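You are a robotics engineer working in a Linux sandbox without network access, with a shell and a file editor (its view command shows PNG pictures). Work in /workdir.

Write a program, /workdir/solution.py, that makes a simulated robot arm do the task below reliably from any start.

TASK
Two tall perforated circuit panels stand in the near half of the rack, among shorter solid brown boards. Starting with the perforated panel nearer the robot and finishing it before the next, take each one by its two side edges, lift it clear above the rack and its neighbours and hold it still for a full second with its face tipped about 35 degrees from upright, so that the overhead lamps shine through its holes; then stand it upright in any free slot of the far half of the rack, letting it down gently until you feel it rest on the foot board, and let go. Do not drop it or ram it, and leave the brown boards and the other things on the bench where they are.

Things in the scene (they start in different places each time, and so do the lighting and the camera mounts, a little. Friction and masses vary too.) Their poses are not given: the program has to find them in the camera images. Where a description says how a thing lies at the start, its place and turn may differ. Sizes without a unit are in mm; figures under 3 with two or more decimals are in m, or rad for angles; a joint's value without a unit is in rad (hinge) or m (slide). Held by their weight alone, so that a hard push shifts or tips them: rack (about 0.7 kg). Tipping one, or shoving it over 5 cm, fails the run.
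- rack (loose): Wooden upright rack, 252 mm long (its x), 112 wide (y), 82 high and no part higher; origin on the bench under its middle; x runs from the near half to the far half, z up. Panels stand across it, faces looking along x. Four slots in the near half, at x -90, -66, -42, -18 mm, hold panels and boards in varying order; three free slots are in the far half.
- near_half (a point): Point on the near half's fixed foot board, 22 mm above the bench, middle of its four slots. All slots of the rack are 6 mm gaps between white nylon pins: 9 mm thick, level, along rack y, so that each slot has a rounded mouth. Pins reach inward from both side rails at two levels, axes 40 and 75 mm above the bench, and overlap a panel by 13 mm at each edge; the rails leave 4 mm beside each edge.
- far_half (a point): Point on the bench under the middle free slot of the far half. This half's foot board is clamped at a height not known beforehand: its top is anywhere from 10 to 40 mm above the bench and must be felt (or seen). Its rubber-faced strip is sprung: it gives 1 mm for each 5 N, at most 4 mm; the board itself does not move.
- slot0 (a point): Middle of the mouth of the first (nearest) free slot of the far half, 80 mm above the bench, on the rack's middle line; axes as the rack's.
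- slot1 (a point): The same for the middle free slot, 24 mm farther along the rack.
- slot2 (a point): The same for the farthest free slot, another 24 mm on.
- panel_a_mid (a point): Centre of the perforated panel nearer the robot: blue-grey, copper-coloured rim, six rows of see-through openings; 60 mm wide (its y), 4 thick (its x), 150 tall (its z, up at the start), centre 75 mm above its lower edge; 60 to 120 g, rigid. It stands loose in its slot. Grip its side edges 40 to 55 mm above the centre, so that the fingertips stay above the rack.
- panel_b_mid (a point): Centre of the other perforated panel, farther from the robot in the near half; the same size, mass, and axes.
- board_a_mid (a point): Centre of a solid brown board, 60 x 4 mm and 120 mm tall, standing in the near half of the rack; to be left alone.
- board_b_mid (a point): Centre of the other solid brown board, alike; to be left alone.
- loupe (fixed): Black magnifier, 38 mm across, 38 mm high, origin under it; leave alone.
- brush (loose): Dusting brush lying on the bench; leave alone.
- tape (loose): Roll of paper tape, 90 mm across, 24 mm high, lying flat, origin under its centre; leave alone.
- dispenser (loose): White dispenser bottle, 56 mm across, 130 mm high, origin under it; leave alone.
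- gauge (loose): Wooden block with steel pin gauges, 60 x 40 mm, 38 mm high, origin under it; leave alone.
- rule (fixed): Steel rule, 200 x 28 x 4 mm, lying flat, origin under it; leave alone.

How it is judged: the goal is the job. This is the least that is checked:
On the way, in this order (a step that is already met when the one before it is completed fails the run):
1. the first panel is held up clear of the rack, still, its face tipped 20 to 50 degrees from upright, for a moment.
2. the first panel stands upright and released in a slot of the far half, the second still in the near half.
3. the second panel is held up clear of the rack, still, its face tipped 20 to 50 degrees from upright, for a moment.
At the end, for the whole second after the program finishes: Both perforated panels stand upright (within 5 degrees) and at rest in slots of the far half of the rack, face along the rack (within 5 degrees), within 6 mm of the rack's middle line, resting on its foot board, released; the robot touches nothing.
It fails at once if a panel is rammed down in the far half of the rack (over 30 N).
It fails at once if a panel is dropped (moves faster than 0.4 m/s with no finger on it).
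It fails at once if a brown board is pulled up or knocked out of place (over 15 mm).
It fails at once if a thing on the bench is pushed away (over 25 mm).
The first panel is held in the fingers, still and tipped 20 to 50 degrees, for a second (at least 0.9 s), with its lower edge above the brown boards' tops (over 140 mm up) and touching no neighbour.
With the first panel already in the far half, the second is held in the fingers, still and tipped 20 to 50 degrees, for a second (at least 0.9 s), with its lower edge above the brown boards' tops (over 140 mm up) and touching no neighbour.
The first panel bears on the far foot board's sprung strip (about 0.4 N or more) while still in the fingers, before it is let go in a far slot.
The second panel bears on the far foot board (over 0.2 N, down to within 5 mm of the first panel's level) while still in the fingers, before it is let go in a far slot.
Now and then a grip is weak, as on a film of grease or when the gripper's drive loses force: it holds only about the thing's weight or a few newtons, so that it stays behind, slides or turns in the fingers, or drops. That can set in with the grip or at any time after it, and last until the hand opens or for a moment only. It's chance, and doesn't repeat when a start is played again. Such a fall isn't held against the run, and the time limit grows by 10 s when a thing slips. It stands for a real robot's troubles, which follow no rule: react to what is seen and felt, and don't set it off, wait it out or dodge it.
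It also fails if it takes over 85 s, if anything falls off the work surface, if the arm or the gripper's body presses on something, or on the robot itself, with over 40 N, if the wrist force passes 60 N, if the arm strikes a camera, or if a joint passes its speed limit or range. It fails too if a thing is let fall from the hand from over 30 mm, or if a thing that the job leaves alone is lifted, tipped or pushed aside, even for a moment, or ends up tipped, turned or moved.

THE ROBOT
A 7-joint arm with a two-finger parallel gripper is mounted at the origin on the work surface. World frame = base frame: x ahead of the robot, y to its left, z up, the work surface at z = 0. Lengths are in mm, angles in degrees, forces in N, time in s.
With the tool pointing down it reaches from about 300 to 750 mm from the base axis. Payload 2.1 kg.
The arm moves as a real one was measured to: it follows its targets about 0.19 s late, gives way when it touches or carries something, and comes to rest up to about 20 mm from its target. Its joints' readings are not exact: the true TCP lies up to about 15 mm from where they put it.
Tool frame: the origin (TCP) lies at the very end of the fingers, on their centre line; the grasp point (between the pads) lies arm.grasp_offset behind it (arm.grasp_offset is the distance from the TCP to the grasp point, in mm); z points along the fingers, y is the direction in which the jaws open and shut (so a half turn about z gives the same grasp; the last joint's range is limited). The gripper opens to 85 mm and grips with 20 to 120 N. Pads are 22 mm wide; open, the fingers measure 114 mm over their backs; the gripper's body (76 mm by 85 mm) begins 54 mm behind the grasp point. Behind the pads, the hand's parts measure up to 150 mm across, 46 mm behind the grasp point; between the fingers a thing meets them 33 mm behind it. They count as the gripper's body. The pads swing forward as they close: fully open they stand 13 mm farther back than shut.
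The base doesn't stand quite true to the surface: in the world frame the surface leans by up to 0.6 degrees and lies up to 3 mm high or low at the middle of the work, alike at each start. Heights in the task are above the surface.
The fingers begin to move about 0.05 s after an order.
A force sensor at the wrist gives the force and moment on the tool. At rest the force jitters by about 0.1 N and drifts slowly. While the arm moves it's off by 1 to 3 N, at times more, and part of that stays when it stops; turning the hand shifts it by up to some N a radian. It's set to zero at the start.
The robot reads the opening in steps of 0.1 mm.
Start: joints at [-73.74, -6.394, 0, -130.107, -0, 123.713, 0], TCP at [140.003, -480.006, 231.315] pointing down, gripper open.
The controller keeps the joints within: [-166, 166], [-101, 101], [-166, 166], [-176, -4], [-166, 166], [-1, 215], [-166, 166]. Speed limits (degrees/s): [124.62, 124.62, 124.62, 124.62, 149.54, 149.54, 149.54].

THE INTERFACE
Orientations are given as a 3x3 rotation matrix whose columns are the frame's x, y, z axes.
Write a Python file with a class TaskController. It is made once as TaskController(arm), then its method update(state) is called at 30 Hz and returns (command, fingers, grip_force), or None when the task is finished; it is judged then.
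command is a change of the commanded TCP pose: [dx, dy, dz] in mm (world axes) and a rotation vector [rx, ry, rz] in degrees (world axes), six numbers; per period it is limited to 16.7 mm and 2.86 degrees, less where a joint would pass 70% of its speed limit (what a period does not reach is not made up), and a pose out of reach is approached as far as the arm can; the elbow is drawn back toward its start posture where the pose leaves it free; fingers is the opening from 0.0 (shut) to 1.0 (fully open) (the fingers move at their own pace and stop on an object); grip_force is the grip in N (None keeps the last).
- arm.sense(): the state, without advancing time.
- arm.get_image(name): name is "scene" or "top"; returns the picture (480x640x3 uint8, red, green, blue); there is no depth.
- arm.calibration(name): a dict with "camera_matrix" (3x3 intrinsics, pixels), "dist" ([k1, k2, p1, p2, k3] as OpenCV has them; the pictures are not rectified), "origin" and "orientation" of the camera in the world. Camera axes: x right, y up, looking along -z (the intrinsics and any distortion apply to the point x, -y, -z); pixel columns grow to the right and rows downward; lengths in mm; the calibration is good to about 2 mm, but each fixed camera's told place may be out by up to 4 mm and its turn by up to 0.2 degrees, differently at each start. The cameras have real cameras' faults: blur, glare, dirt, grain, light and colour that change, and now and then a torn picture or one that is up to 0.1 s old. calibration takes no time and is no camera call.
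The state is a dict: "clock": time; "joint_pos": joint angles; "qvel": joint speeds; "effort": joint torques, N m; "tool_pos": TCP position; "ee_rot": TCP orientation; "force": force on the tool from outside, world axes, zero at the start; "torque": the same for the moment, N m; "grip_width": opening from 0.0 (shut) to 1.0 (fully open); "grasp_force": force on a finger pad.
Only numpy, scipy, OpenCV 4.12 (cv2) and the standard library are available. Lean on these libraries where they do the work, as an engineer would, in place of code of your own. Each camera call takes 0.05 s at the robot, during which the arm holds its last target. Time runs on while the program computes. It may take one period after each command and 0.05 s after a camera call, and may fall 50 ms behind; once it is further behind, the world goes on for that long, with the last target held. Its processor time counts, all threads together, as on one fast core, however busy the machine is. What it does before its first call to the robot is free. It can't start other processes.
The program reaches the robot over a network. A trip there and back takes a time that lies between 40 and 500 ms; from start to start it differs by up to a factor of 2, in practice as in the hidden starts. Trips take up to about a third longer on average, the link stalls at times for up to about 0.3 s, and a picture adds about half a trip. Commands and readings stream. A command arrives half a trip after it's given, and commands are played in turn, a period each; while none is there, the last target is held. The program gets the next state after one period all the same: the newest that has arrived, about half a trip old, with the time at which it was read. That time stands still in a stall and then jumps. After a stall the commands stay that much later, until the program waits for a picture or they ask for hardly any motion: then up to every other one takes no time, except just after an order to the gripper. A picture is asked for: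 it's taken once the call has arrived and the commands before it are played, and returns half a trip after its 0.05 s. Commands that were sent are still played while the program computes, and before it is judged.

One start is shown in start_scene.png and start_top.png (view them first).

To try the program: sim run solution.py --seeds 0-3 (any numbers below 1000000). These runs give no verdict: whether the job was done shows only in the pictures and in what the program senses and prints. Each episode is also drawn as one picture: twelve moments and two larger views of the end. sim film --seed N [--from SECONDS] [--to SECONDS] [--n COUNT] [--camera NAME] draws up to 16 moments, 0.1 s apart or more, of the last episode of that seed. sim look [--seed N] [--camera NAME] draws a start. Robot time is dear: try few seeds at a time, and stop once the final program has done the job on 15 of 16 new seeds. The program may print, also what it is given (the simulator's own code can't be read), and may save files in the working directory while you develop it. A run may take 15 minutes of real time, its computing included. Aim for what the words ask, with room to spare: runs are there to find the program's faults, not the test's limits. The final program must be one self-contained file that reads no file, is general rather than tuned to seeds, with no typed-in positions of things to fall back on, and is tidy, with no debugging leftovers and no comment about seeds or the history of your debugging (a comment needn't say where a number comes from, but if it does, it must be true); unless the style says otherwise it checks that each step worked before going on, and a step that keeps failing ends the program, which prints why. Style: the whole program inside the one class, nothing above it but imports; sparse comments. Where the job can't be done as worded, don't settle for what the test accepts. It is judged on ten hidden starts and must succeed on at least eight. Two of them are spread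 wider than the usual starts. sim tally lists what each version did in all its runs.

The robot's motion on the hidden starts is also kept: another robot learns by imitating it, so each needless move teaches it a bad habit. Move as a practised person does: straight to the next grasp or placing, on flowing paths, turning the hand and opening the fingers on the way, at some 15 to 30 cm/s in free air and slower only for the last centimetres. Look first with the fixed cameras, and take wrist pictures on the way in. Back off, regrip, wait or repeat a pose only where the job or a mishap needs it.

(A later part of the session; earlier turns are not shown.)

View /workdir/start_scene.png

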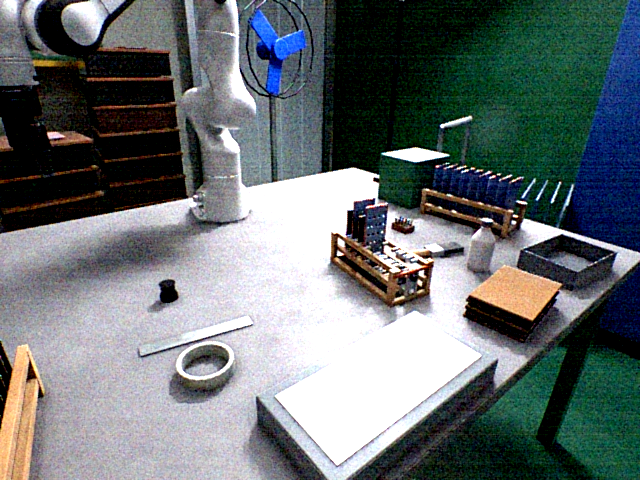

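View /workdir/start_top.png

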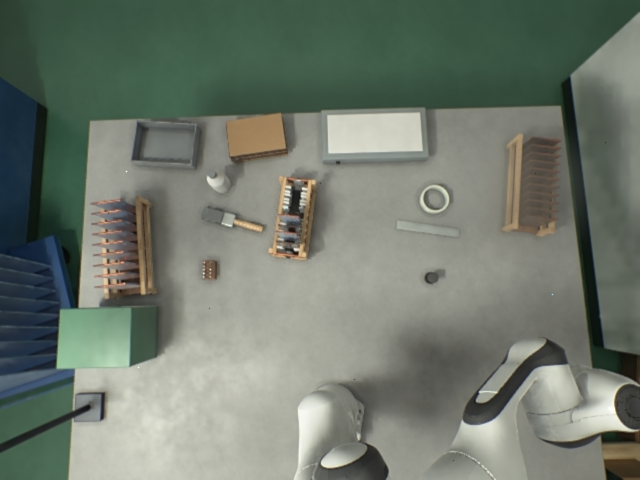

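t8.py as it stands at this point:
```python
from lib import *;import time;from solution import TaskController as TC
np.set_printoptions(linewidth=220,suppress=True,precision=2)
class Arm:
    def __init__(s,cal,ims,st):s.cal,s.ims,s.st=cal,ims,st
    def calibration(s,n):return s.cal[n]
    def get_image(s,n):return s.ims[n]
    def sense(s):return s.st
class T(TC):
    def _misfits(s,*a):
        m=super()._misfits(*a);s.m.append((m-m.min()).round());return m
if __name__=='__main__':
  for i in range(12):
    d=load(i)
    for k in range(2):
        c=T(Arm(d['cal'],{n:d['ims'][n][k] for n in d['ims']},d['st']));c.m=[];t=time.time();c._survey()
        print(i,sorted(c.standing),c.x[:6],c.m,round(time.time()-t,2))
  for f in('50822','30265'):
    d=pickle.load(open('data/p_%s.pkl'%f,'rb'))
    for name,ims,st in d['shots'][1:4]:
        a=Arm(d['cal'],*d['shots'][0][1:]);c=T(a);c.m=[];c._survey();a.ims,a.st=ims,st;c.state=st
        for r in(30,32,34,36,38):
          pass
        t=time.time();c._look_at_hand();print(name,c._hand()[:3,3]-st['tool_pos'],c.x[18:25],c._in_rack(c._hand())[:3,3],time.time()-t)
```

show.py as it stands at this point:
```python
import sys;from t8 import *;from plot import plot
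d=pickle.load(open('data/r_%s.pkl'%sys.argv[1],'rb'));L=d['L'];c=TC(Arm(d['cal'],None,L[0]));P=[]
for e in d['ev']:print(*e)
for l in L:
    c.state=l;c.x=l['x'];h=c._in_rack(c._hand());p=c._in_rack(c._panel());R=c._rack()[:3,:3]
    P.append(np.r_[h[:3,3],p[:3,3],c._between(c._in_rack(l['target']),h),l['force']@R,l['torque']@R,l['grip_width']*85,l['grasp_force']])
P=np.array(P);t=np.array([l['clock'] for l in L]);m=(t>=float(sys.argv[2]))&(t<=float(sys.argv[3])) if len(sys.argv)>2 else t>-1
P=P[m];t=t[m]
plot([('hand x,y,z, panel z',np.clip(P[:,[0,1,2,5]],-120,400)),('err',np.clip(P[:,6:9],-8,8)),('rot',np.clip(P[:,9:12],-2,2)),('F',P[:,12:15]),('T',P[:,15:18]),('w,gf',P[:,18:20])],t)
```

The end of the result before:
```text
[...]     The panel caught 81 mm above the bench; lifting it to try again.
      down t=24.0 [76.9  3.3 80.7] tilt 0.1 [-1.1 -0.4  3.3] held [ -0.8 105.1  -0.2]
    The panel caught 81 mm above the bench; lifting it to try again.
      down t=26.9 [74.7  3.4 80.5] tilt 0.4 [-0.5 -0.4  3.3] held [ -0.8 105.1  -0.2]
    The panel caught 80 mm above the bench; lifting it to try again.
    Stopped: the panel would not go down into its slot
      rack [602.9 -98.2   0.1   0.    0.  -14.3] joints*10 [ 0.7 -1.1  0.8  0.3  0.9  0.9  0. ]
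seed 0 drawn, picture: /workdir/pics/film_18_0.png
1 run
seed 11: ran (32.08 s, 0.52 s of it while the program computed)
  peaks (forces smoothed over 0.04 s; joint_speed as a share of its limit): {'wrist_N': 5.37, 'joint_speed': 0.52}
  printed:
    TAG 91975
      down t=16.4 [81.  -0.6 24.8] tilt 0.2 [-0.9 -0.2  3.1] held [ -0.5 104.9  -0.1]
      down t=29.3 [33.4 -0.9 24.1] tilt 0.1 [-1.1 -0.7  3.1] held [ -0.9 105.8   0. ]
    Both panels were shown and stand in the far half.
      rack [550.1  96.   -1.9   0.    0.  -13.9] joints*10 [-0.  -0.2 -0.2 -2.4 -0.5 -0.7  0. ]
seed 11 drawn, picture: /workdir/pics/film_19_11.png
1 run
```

```bash
cd /workdir; cat > t12.py <<'E'
import sys;from t8 import *
def setup(d,s):
    c=TC.__new__(TC);c.__dict__.update(setup.base.__dict__);c.x=s['x'].copy();c.cov=s['cov'].copy();c.state=s['st'];c.standing=dict(s['standing']);c.boards=s['boards'];return c
def loadrun(tag):
    d=pickle.load(open('data/r_%s.pkl'%tag,'rb'));setup.base=TC(Arm(d['cal'],None,d['L'][0]));setup.base.backdrop=d['shots'][1]['im'].astype(np.float32);return d
def outline(c,im,x0,y0,k,pose,col):
    q=(c._project('scene',c._apply(c._view('scene')@pose,[(2,-30,0),(2,30,0),(2,30,150),(2,-30,150)]))-(x0,y0)+.5)*k;cv2.polylines(im,[(q*16).astype(np.int32)],True,col,1,cv2.LINE_AA,4)
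if __name__=='__main__':
  rows=[]
  for tag in sys.argv[1:]:
    d=loadrun(tag);r=[]
    for s in d['shots'][2:]:
        if s['n']!='scene' or len(r)>=5:continue
        c=setup(d,s);u,v=c._project('scene',c._apply(c._view('scene')@c._hand(),[(0,0,50)]))[0].astype(int);x0,y0=u-38,max(v-50,0)
        im=cv2.resize(s['im'][y0:y0+100,x0:x0+76,::-1],None,fx=5,fy=5,interpolation=cv2.INTER_CUBIC)
        if s['who']=='_look_at_panel':outline(c,im,x0,y0,5,c._panel(),(0,255,0))
        for sl,z in c.standing.items():outline(c,im,x0,y0,5,c._rack()@c._pose((sl,0,z)),(255,255,0))
        r.append(im)
    rows.append(np.hstack(r+[r[0]*0]*(5-len(r))))
  cv2.imwrite('z.png',np.vstack(rows))
E
python3 t12.py 69769 30265 92893 91975
```

View /workdir/z.png

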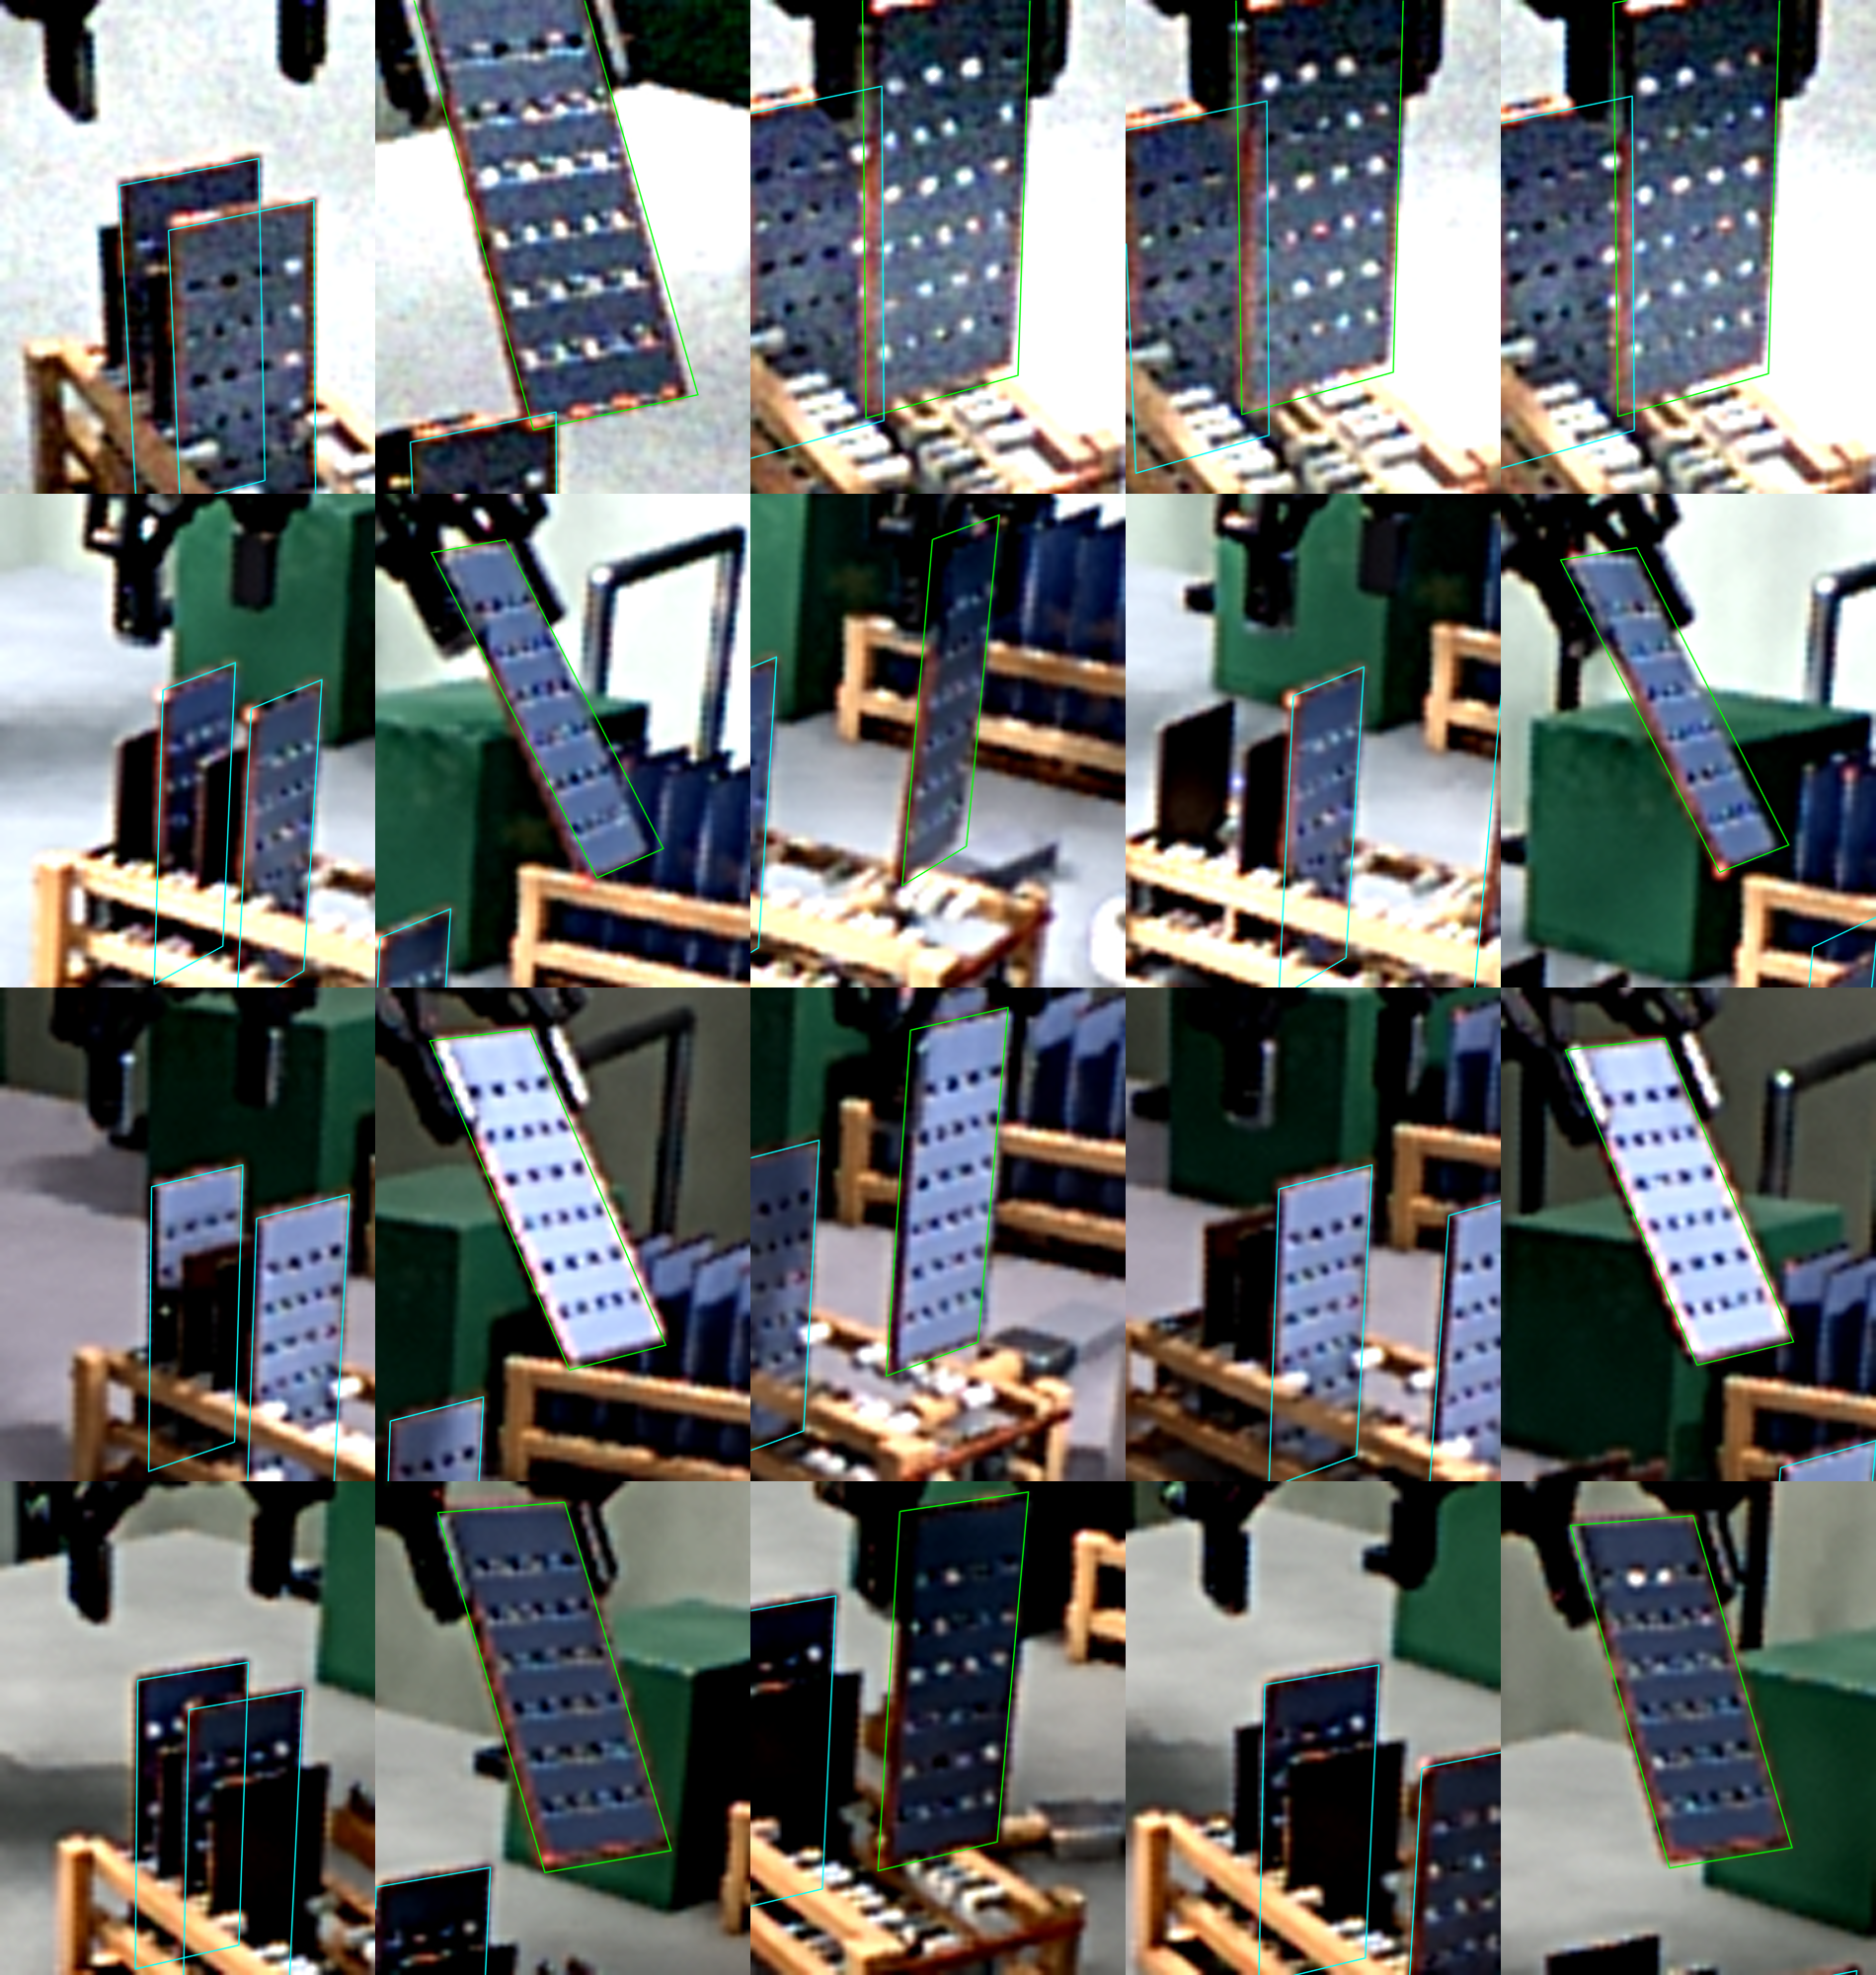

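```bash
cd /workdir; cat > t13.py <<'E'
from t12 import *
for tag in sys.argv[1:]:
    d=loadrun(tag);print(tag)
    for s in d['shots'][1:]:
        if s['n']!='scene':continue
        c=setup(d,s);im=s['im'].astype(np.float32)
        if s['who']=='_survey':
            c=setup(d,d['shots'][2]);res=[]
            for far in(31,32,33,34,35,36,37):
                c.FAR_SLOTS=(far,far+24,far+48);c.frame_boxes=c._frame_boxes();res.append(c._rack_parts())
            m=c._misfits('scene',im,res,c._rack());print('far',m-m.min());c=setup(d,d['shots'][2])
        part=[(np.array(c._panel_boxes(0,0,c.CARRIED),float),np.eye(4))]
        rp=lambda st:[(b,c._rack()@a) for b,a in c._rack_parts(st)]
        px=lambda P:c._project('scene',c._apply(c._view('scene')@P,[(0,0,0),(0,0,110)])).ravel()
        if s['who']=='_look_at_panel':
            g=c._panel();P=c._align('scene',im,part,g,(5,.1,5,.02,3,.02),rp(None),blurs=(1.5,1.2,1,.8,.7,.7))
            print(' %.1f carried'%s['st']['clock'],c._in_rack(g)[:3,3],'d',c._between(np.eye(4),np.linalg.inv(g)@P),px(P)-px(g))
        else:
          for sl,z in c.standing.items():
            g=c._rack()@c._pose((sl,0,z));P=c._align('scene',im,part,g,(5,.1,5,.02,3,.02),rp({k:v for k,v in c.standing.items() if k!=sl}),blurs=(1.5,1.2,1,.8,.7,.7))
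            print(' %.1f stand'%s['st']['clock'],sl,'d',c._between(np.eye(4),np.linalg.inv(g)@P),px(P)-px(g))
E
python3 t13.py 69769 30265 92893 91975 50822; python3 show.py 30265
```

View /workdir/pl.png

```text
69769
far [115.58  68.91  27.8    0.    26.45  76.41 135.88]
 0.4 stand -66 d [ 2.91 -0.02  0.22 -0.01 -1.19 -0.01] [0.56 0.56 0.13 0.03]
 0.4 stand -18 d [-1.17 -0.05  0.79 -0.01  0.56 -0.01] [-0.28 -0.61 -0.04 -0.39]
 4.8 stand -66 d [ 2.89  0.   -0.17 -0.01 -1.12 -0.01] [0.57 0.71 0.17 0.22]
 4.8 stand -18 d [-0.92 -0.01  0.44 -0.01  0.55 -0.  ] [-0.21 -0.41  0.03 -0.18]
 10.7 carried [ 83.72   0.2  214.94] d [-1.76 -0.04  1.6   0.    0.1  -0.  ] [-0.73 -0.69 -0.63 -0.55]
 12.3 carried [ 87.17  -0.67 101.36] d [-1.95  0.09 -0.52  0.    1.41  0.  ] [-0.51 -0.29  0.27  0.47]
 15.3 carried [ 79.12  -0.05 104.18] d [-1.5   0.07 -0.18  0.    1.41 -0.  ] [-0.38 -0.32  0.4   0.38]
 19.0 carried [ 80.94   3.05 101.57] d [-1.48  0.08 -0.12 -0.    1.5   0.  ] [-0.38 -0.35  0.47  0.39]
 21.8 carried [ 76.97   2.73 100.94] d [-0.53  0.08  0.47  0.    1.14  0.  ] [-0.1  -0.39  0.54  0.09]
 25.2 carried [ 74.54   2.96 100.79] d [-0.56  0.08  0.57  0.    1.27  0.  ] [-0.11 -0.44  0.6   0.08]
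30265
far [47.59 54.9  56.96 44.1  23.09 12.13  0.  ]
 0.4 stand -66 d [ 0.83  0.01 -1.22  0.    1.15  0.  ] [0.26 0.53 1.05 0.75]
 0.4 stand -18 d [ 1.15  0.01 -1.73  0.    0.46  0.  ] [0.37 0.78 0.72 0.89]
 5.7 stand -66 d [ 0.82  0.   -1.13  0.    1.31  0.  ] [0.26 0.5  1.15 0.74]
 5.7 stand -18 d [ 1.24  0.02 -1.58  0.    0.54  0.  ] [0.41 0.73 0.82 0.85]
 11.4 carried [ 83.69   0.65 215.37] d [-5.58  0.01 -2.85 -0.    4.46  0.  ] [-1.57  2.36  1.8   0.63]
 13.3 carried [ 84.65   0.64 101.98] d [-0.06  0.01 -0.65 -0.    1.94  0.01] [-0.05  0.27  1.61  0.61]
 19.8 stand -18 d [-2.03 -0.01 -0.48  0.01  1.59  0.  ] [-0.73 -0.05  0.37  0.31]
 19.8 stand 82 d [ 2.46  0.01 -0.99  0.    1.82  0.  ] [0.97 0.7  2.54 1.04]
 25.9 carried [ 36.05   1.99 214.16] d [-4.19  0.01 -0.09 -0.    4.21  0.01] [-1.49  0.88  1.41 -0.77]
 27.5 carried [ 39.43  -0.2  101.34] d [ 1.93  0.01  1.85 -0.    2.37  0.01] [ 0.83 -0.58  2.79 -0.36]
 30.8 carried [ 31.78  -0.13 104.18] d [ 0.9   0.01  0.95 -0.    3.25  0.01] [ 0.38 -0.3   3.01  0.15]
 34.5 carried [ 32.89  -3.29 101.81] d [0.41 0.01 1.28 0.   3.64 0.01] [ 0.2  -0.49  3.13  0.05]
 37.5 carried [ 28.63  -3.11 101.25] d [-1.19  0.    1.06 -0.    5.31  0.01] [-0.43 -0.56  3.77  0.39]
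 41.3 carried [ 26.04  -2.84 101.03] d [-1.46  0.    0.21  0.    4.6   0.01] [-0.56 -0.24  3.04  0.6 ]
92893
far [43.37 32.03 20.36  9.67  0.    2.18 11.53]
 0.4 stand -90 d [-1.93  0.    0.69 -0.    1.82 -0.  ] [-0.5  -0.47  0.44 -0.11]
 0.4 stand -18 d [ 0.32 -0.02 -0.31  0.01  0.25 -0.  ] [0.08 0.16 0.23 0.21]
 5.6 stand -90 d [-2.04  0.    0.62 -0.    1.86 -0.  ] [-0.53 -0.46  0.43 -0.08]
 5.6 stand -18 d [ 0.37 -0.02 -0.4   0.01  0.22 -0.  ] [0.1  0.2  0.23 0.25]
 10.8 carried [ 82.5    2.09 214.16] d [ 2.2   0.02 -0.43 -0.01 -0.47 -0.  ] [ 0.83 -0.24  0.5  -0.13]
 12.8 carried [82.59  1.38 99.88] d [4.11 0.01 2.03 0.   0.01 0.  ] [ 1.56 -0.32  1.67 -0.57]
 18.8 stand -18 d [-1.74 -0.01 -0.33  0.    1.15 -0.  ] [-0.52 -0.11  0.13  0.19]
 18.8 stand 82 d [-2.26  0.    0.73  0.    2.54 -0.  ] [-0.75 -0.64  0.98  0.03]
 23.9 carried [ 32.52   0.54 215.48] d [ 0.13  0.02 -0.06 -0.01  0.02 -0.  ] [ 0.06 -0.    0.07 -0.02]
 25.5 carried [ 39.67  -0.59 100.34] d [2.43 0.   3.11 0.   0.06 0.01] [ 0.89 -1.    0.99 -1.21]
 30.4 stand 82 d [-3.63  0.   -0.44 -0.    2.59  0.  ] [-1.25 -0.38  0.47  0.4 ]
 30.4 stand 34 d [-0.54 -0.01 -0.61 -0.    1.03  0.01] [-0.19  0.16  0.47  0.43]
91975
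far [36.54 16.9   7.13  0.    9.85 37.09 65.09]
 0.4 stand -90 d [-0.91  0.01  0.22 -0.01  0.39 -0.  ] [-0.18 -0.22 -0.03 -0.11]
 0.4 stand -42 d [ 0.42 -0.02  0.08  0.   -0.13 -0.01] [ 0.08  0.04  0.03 -0.01]
 5.3 stand -90 d [-0.39  0.02 -0.03 -0.01  0.   -0.01] [-0.07 -0.05 -0.07 -0.04]
 5.3 stand -42 d [ 2.06 -0.03  0.17  0.   -0.96 -0.  ] [ 0.43  0.29  0.04 -0.03]
 10.6 carried [ 83.29   2.16 213.78] d [ 1.85 -0.01 -1.27 -0.    0.59  0.  ] [ 0.69  0.31  0.92 -0.07]
 12.2 carried [ 85.69   1.88 100.82] d [ 2.18  0.03  0.65 -0.    1.32  0.01] [0.66 0.12 1.5  0.37]
 18.8 stand -42 d [ 2.55 -0.01  0.03 -0.   -0.89 -0.01] [0.55 0.42 0.19 0.11]
 18.8 stand 82 d [ 1.63  0.02  1.63  0.01 -0.08 -0.01] [ 0.49 -0.32  0.48 -0.49]
 23.9 carried [ 33.84  -0.38 212.11] d [ 2.23  0.04  2.16 -0.01 -0.79  0.  ] [ 0.27 -1.37 -0.1  -1.12]
 25.5 carried [ 37.23   2.28 100.79] d [3.69 0.04 2.48 0.   0.03 0.01] [ 1.05 -0.43  1.14 -0.7 ]
 30.7 stand 82 d [ 1.67  0.03  1.07 -0.    0.01  0.  ] [ 0.49 -0.09  0.54 -0.19]
 30.7 stand 34 d [ 1.31 -0.01  1.25 -0.01  0.25  0.01] [ 0.35 -0.24  0.5  -0.26]
50822
far [73.85 49.26 16.13  0.    5.89 33.12 78.45]
 0.5 stand -66 d [-2.44  0.03  0.41 -0.01  1.78 -0.01] [-0.73 -0.62  0.32 -0.02]
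 0.5 stand -42 d [-0.43  0.02 -1.01 -0.01  0.14 -0.  ] [-0.1   0.34 -0.01  0.45]
 4.7 stand -66 d [-2.4   0.03  0.23 -0.01  1.7  -0.01] [-0.71 -0.54  0.29  0.04]
 4.7 stand -42 d [-0.6   0.02 -0.94 -0.01  0.23 -0.  ] [-0.15  0.27 -0.01  0.41]
 10.6 carried [ 83.81  -1.44 214.39] d [ 1.65 -0.02  1.02 -0.   -0.53 -0.01] [ 0.33 -0.9  -0.05 -0.75]
 12.3 carried [ 86.59  -1.31 101.05] d [1.25 0.1  1.1  0.   0.59 0.01] [ 0.56 -0.31  1.1  -0.26]
 19.0 stand -42 d [ 0.66  0.03  0.15 -0.01 -0.23  0.01] [ 0.21  0.06  0.09 -0.04]
 19.0 stand 82 d [ 0.55  0.02  1.35 -0.01  0.67  0.01] [ 0.22 -0.49  0.78 -0.34]
 24.3 carried [ 32.8    0.85 215.06] d [ 2.28 -0.06  0.88  0.01 -0.14 -0.01] [ 0.49 -0.92  0.33 -1.  ]
 26.0 carried [38.89 -2.56 99.82] d [ 2.52  0.07  1.64  0.   -0.09  0.01] [ 0.95 -0.31  0.94 -0.56]
 31.2 stand 82 d [-0.25  0.03  0.77 -0.    0.81  0.01] [-0.09 -0.41  0.56 -0.14]
 31.2 stand 34 d [ 2.28  0.02  1.65 -0.01  0.43  0.01] [ 0.8  -0.24  1.18 -0.28]
0.4 _see_rack True [-1.51  0.06 -0.33 -0.  ] [ 10.24 -12.96  -0.02]
0.4 _see_rack True [1.79 2.82 1.71 2.96] [-1.43 -1.52  2.93]
5.7 _see_rack True [ 0.35  0.73 -0.02  0.62] [ 0.21 -0.5   0.45]
5.7 _see_cap True [0.7 0. ] [-0.19 -1.15 -0.24]
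5.7 _see_fingers True [0.05 1.25] [-0.46  0.52 -2.74]
7.3 _note_grip True [-0.38  0.97 -0.17] [-0.5   0.    0.97]
19.8 _see_rack True [0.1  0.38 0.13 0.36] [-0.5   0.39 -0.  ]
19.8 _see_cap True [-0.5  0.3] [ 0.02  0.55 -0.03]
19.8 _see_fingers True [-0.09  0.3 ] [ 0.01  0.01 -0.1 ]
21.4 _note_grip True [-1.19  0.25 -0.12] [-1.27  0.    0.25]
```

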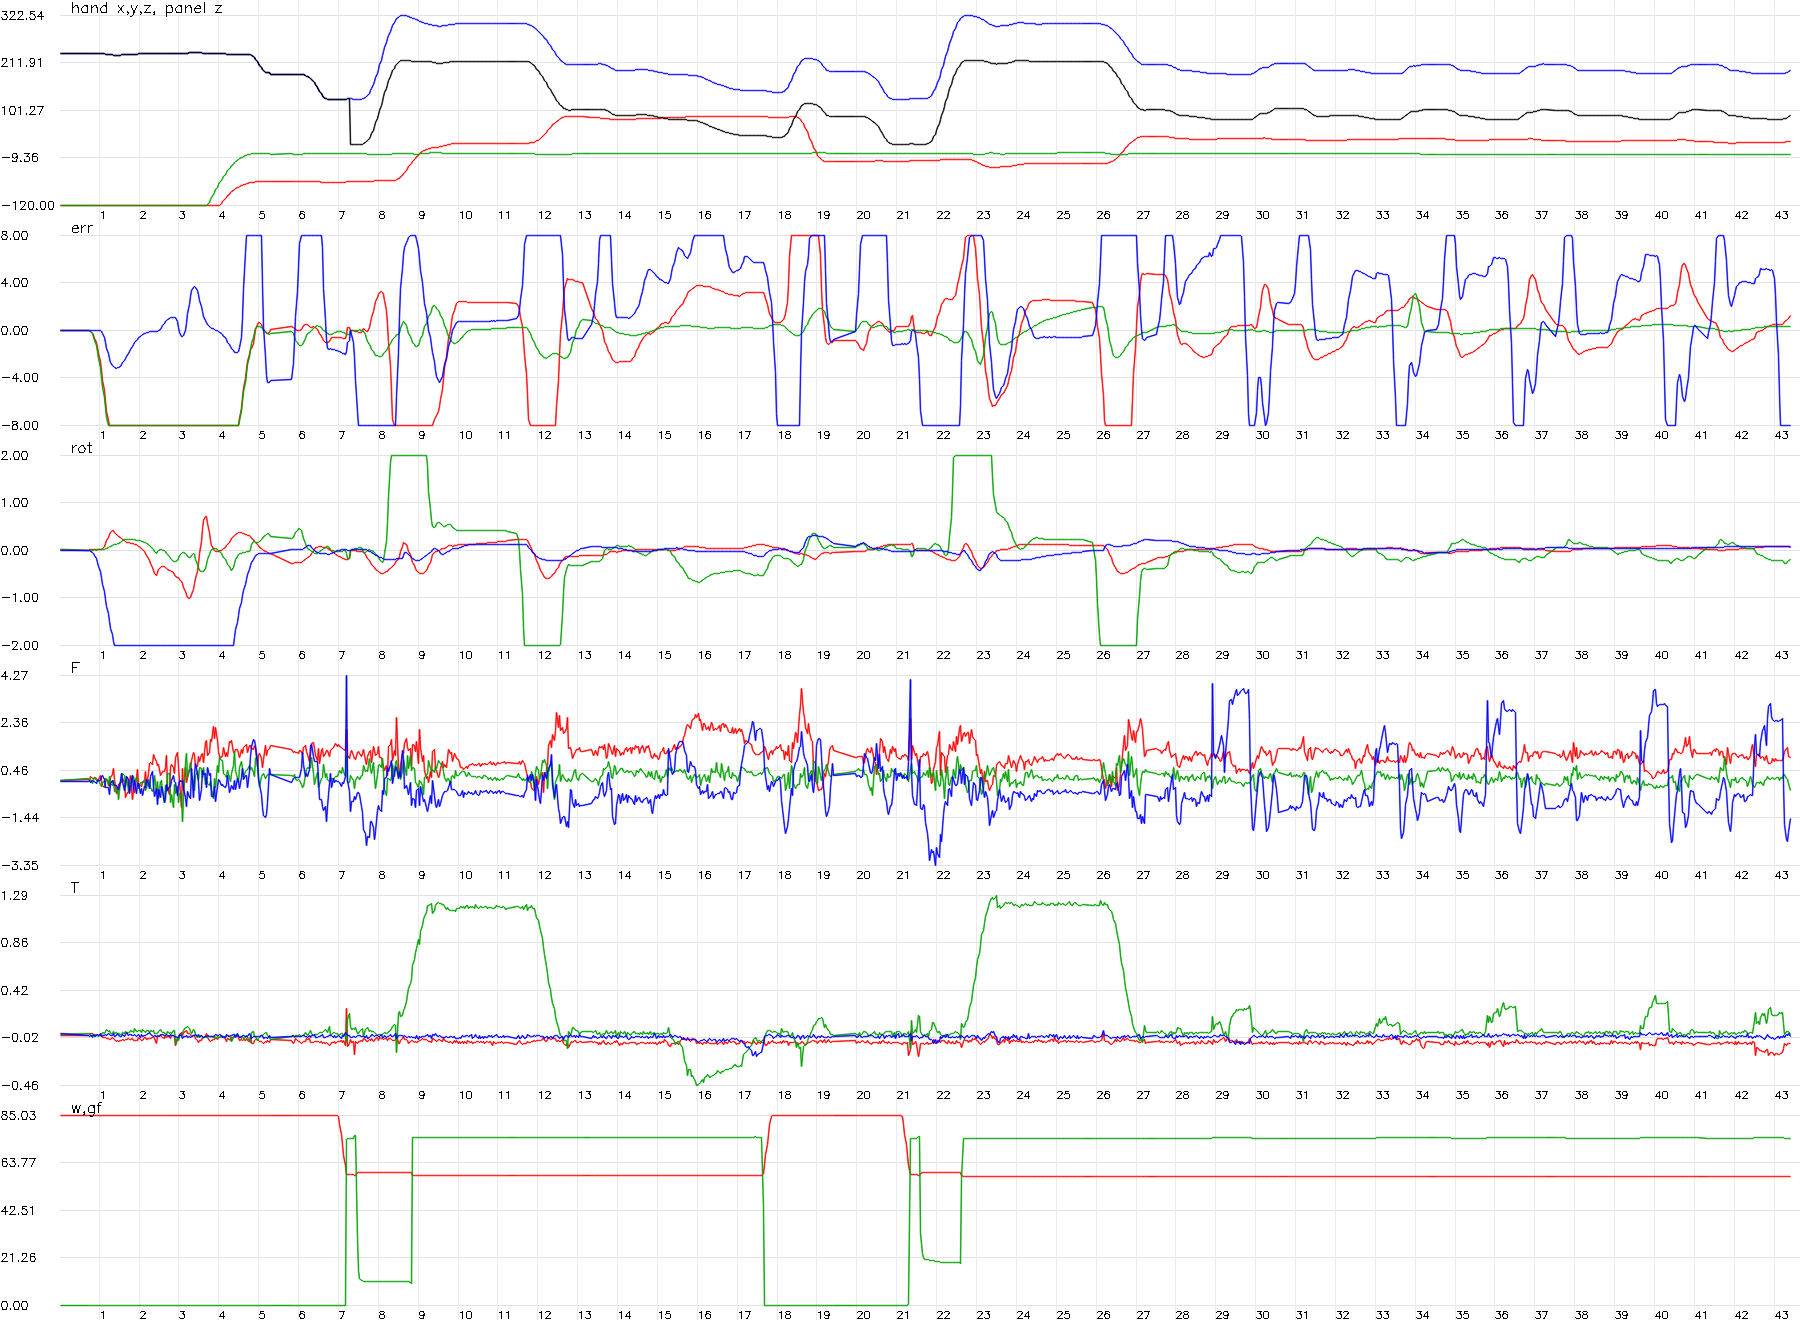

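```bash
cd /workdir; python3 show.py 69769 4 22; cat > t14.py <<'E'
from t12 import *
acc=[]
for tag in '69769 30265 92893 91975 50822'.split():
    d=loadrun(tag);print(tag)
    for s in d['shots'][2:]:
        if s['n']!='scene':continue
        c=setup(d,s);im=s['im'].astype(np.float32)
        if tag in('69769','30265'):
            g=c._rack();P=c._align('scene',im,c._rack_parts(),g,(2,2,1,.03,.03,1),blurs=[1]*6+[.7]*8);print(s['st']['clock'].__round__(1),c._between(np.eye(4),np.linalg.inv(g)@P))
        if s['who']=='_look_at_panel' and len(acc)<40 and tag in('92893','91975','50822'):
            g=c._panel();z,y=np.mgrid[160:-10:-.25,-40:40:.25]
            acc.append(c._sample(im,c._project('scene',c._apply(c._view('scene')@g,np.dstack([0*y+2,y,z])))))
o=np.hstack(acc[:2]+acc[4:6]+acc[8:10])[:,:,::-1].clip(0,255).astype(np.uint8).copy()
for z in range(0,151,10):cv2.putText(o,str(z),(0,(160-z)*4+4),0,.4,(0,255,255))
cv2.imwrite('z.png',o)
E
python3 t14.py; sim film --seed 0 --from 5.5 --to 14.5 --n 4 --camera wrist
```

View /workdir/pl.png

View /workdir/z.png

```text
0.4 _see_rack True [ 0.52 -0.31 -0.84 -0.49] [-12.33   7.24   0.05]
0.4 _see_rack True [-1.92 -0.89 -3.7  -0.79] [ 7.46 -1.01 -0.65]
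4.8 _see_rack True [ 0.14 -0.   -0.09 -0.04] [ 0.17 -0.11  0.05]
4.8 _see_cap True [-1.   0.8] [-1.7   1.24 -0.65]
4.8 _see_fingers True [ 0.85 -1.08] [1.28 1.23 2.06]
6.5 _note_grip True [-0.67  0.85 -0.17] [-0.79  0.    0.85]
69769
4.8 [-0.97  0.54 -0.62 -0.03 -0.01 -0.16]
10.7 [-0.45  0.04 -0.07 -0.04  0.04 -0.16]
12.3 [-1.58  0.53 -1.08 -0.02  0.   -0.14]
15.3 [-0.69  0.19 -0.48 -0.02  0.02 -0.2 ]
19.0 [-1.41  0.36 -1.02 -0.02  0.02 -0.15]
21.8 [-2.12  0.7  -1.54 -0.02  0.02 -0.07]
25.2 [-1.88  0.72 -1.41 -0.02  0.02 -0.05]
30265
5.7 [-0.89  2.88 -3.48  0.01  0.02 -0.17]
11.4 [-0.45  0.74 -1.58  0.02  0.03 -0.03]
13.3 [-0.61  1.12 -1.8   0.02  0.03 -0.02]
19.8 [-0.74  2.23 -2.49 -0.01  0.08  0.18]
25.9 [-0.5   0.6  -1.13  0.01  0.08  0.02]
27.5 [-0.54  0.65 -1.07  0.02  0.07  0.02]
30.8 [-0.61  0.87 -1.2   0.02  0.07  0.03]
34.5 [-0.6   0.75 -1.14  0.01  0.07  0.03]
37.5 [-0.59  0.71 -1.06  0.02  0.07  0.01]
41.3 [-0.61  0.8  -1.13  0.02  0.07  0.02]
92893
91975
50822
refused: cameras: scene, top
```

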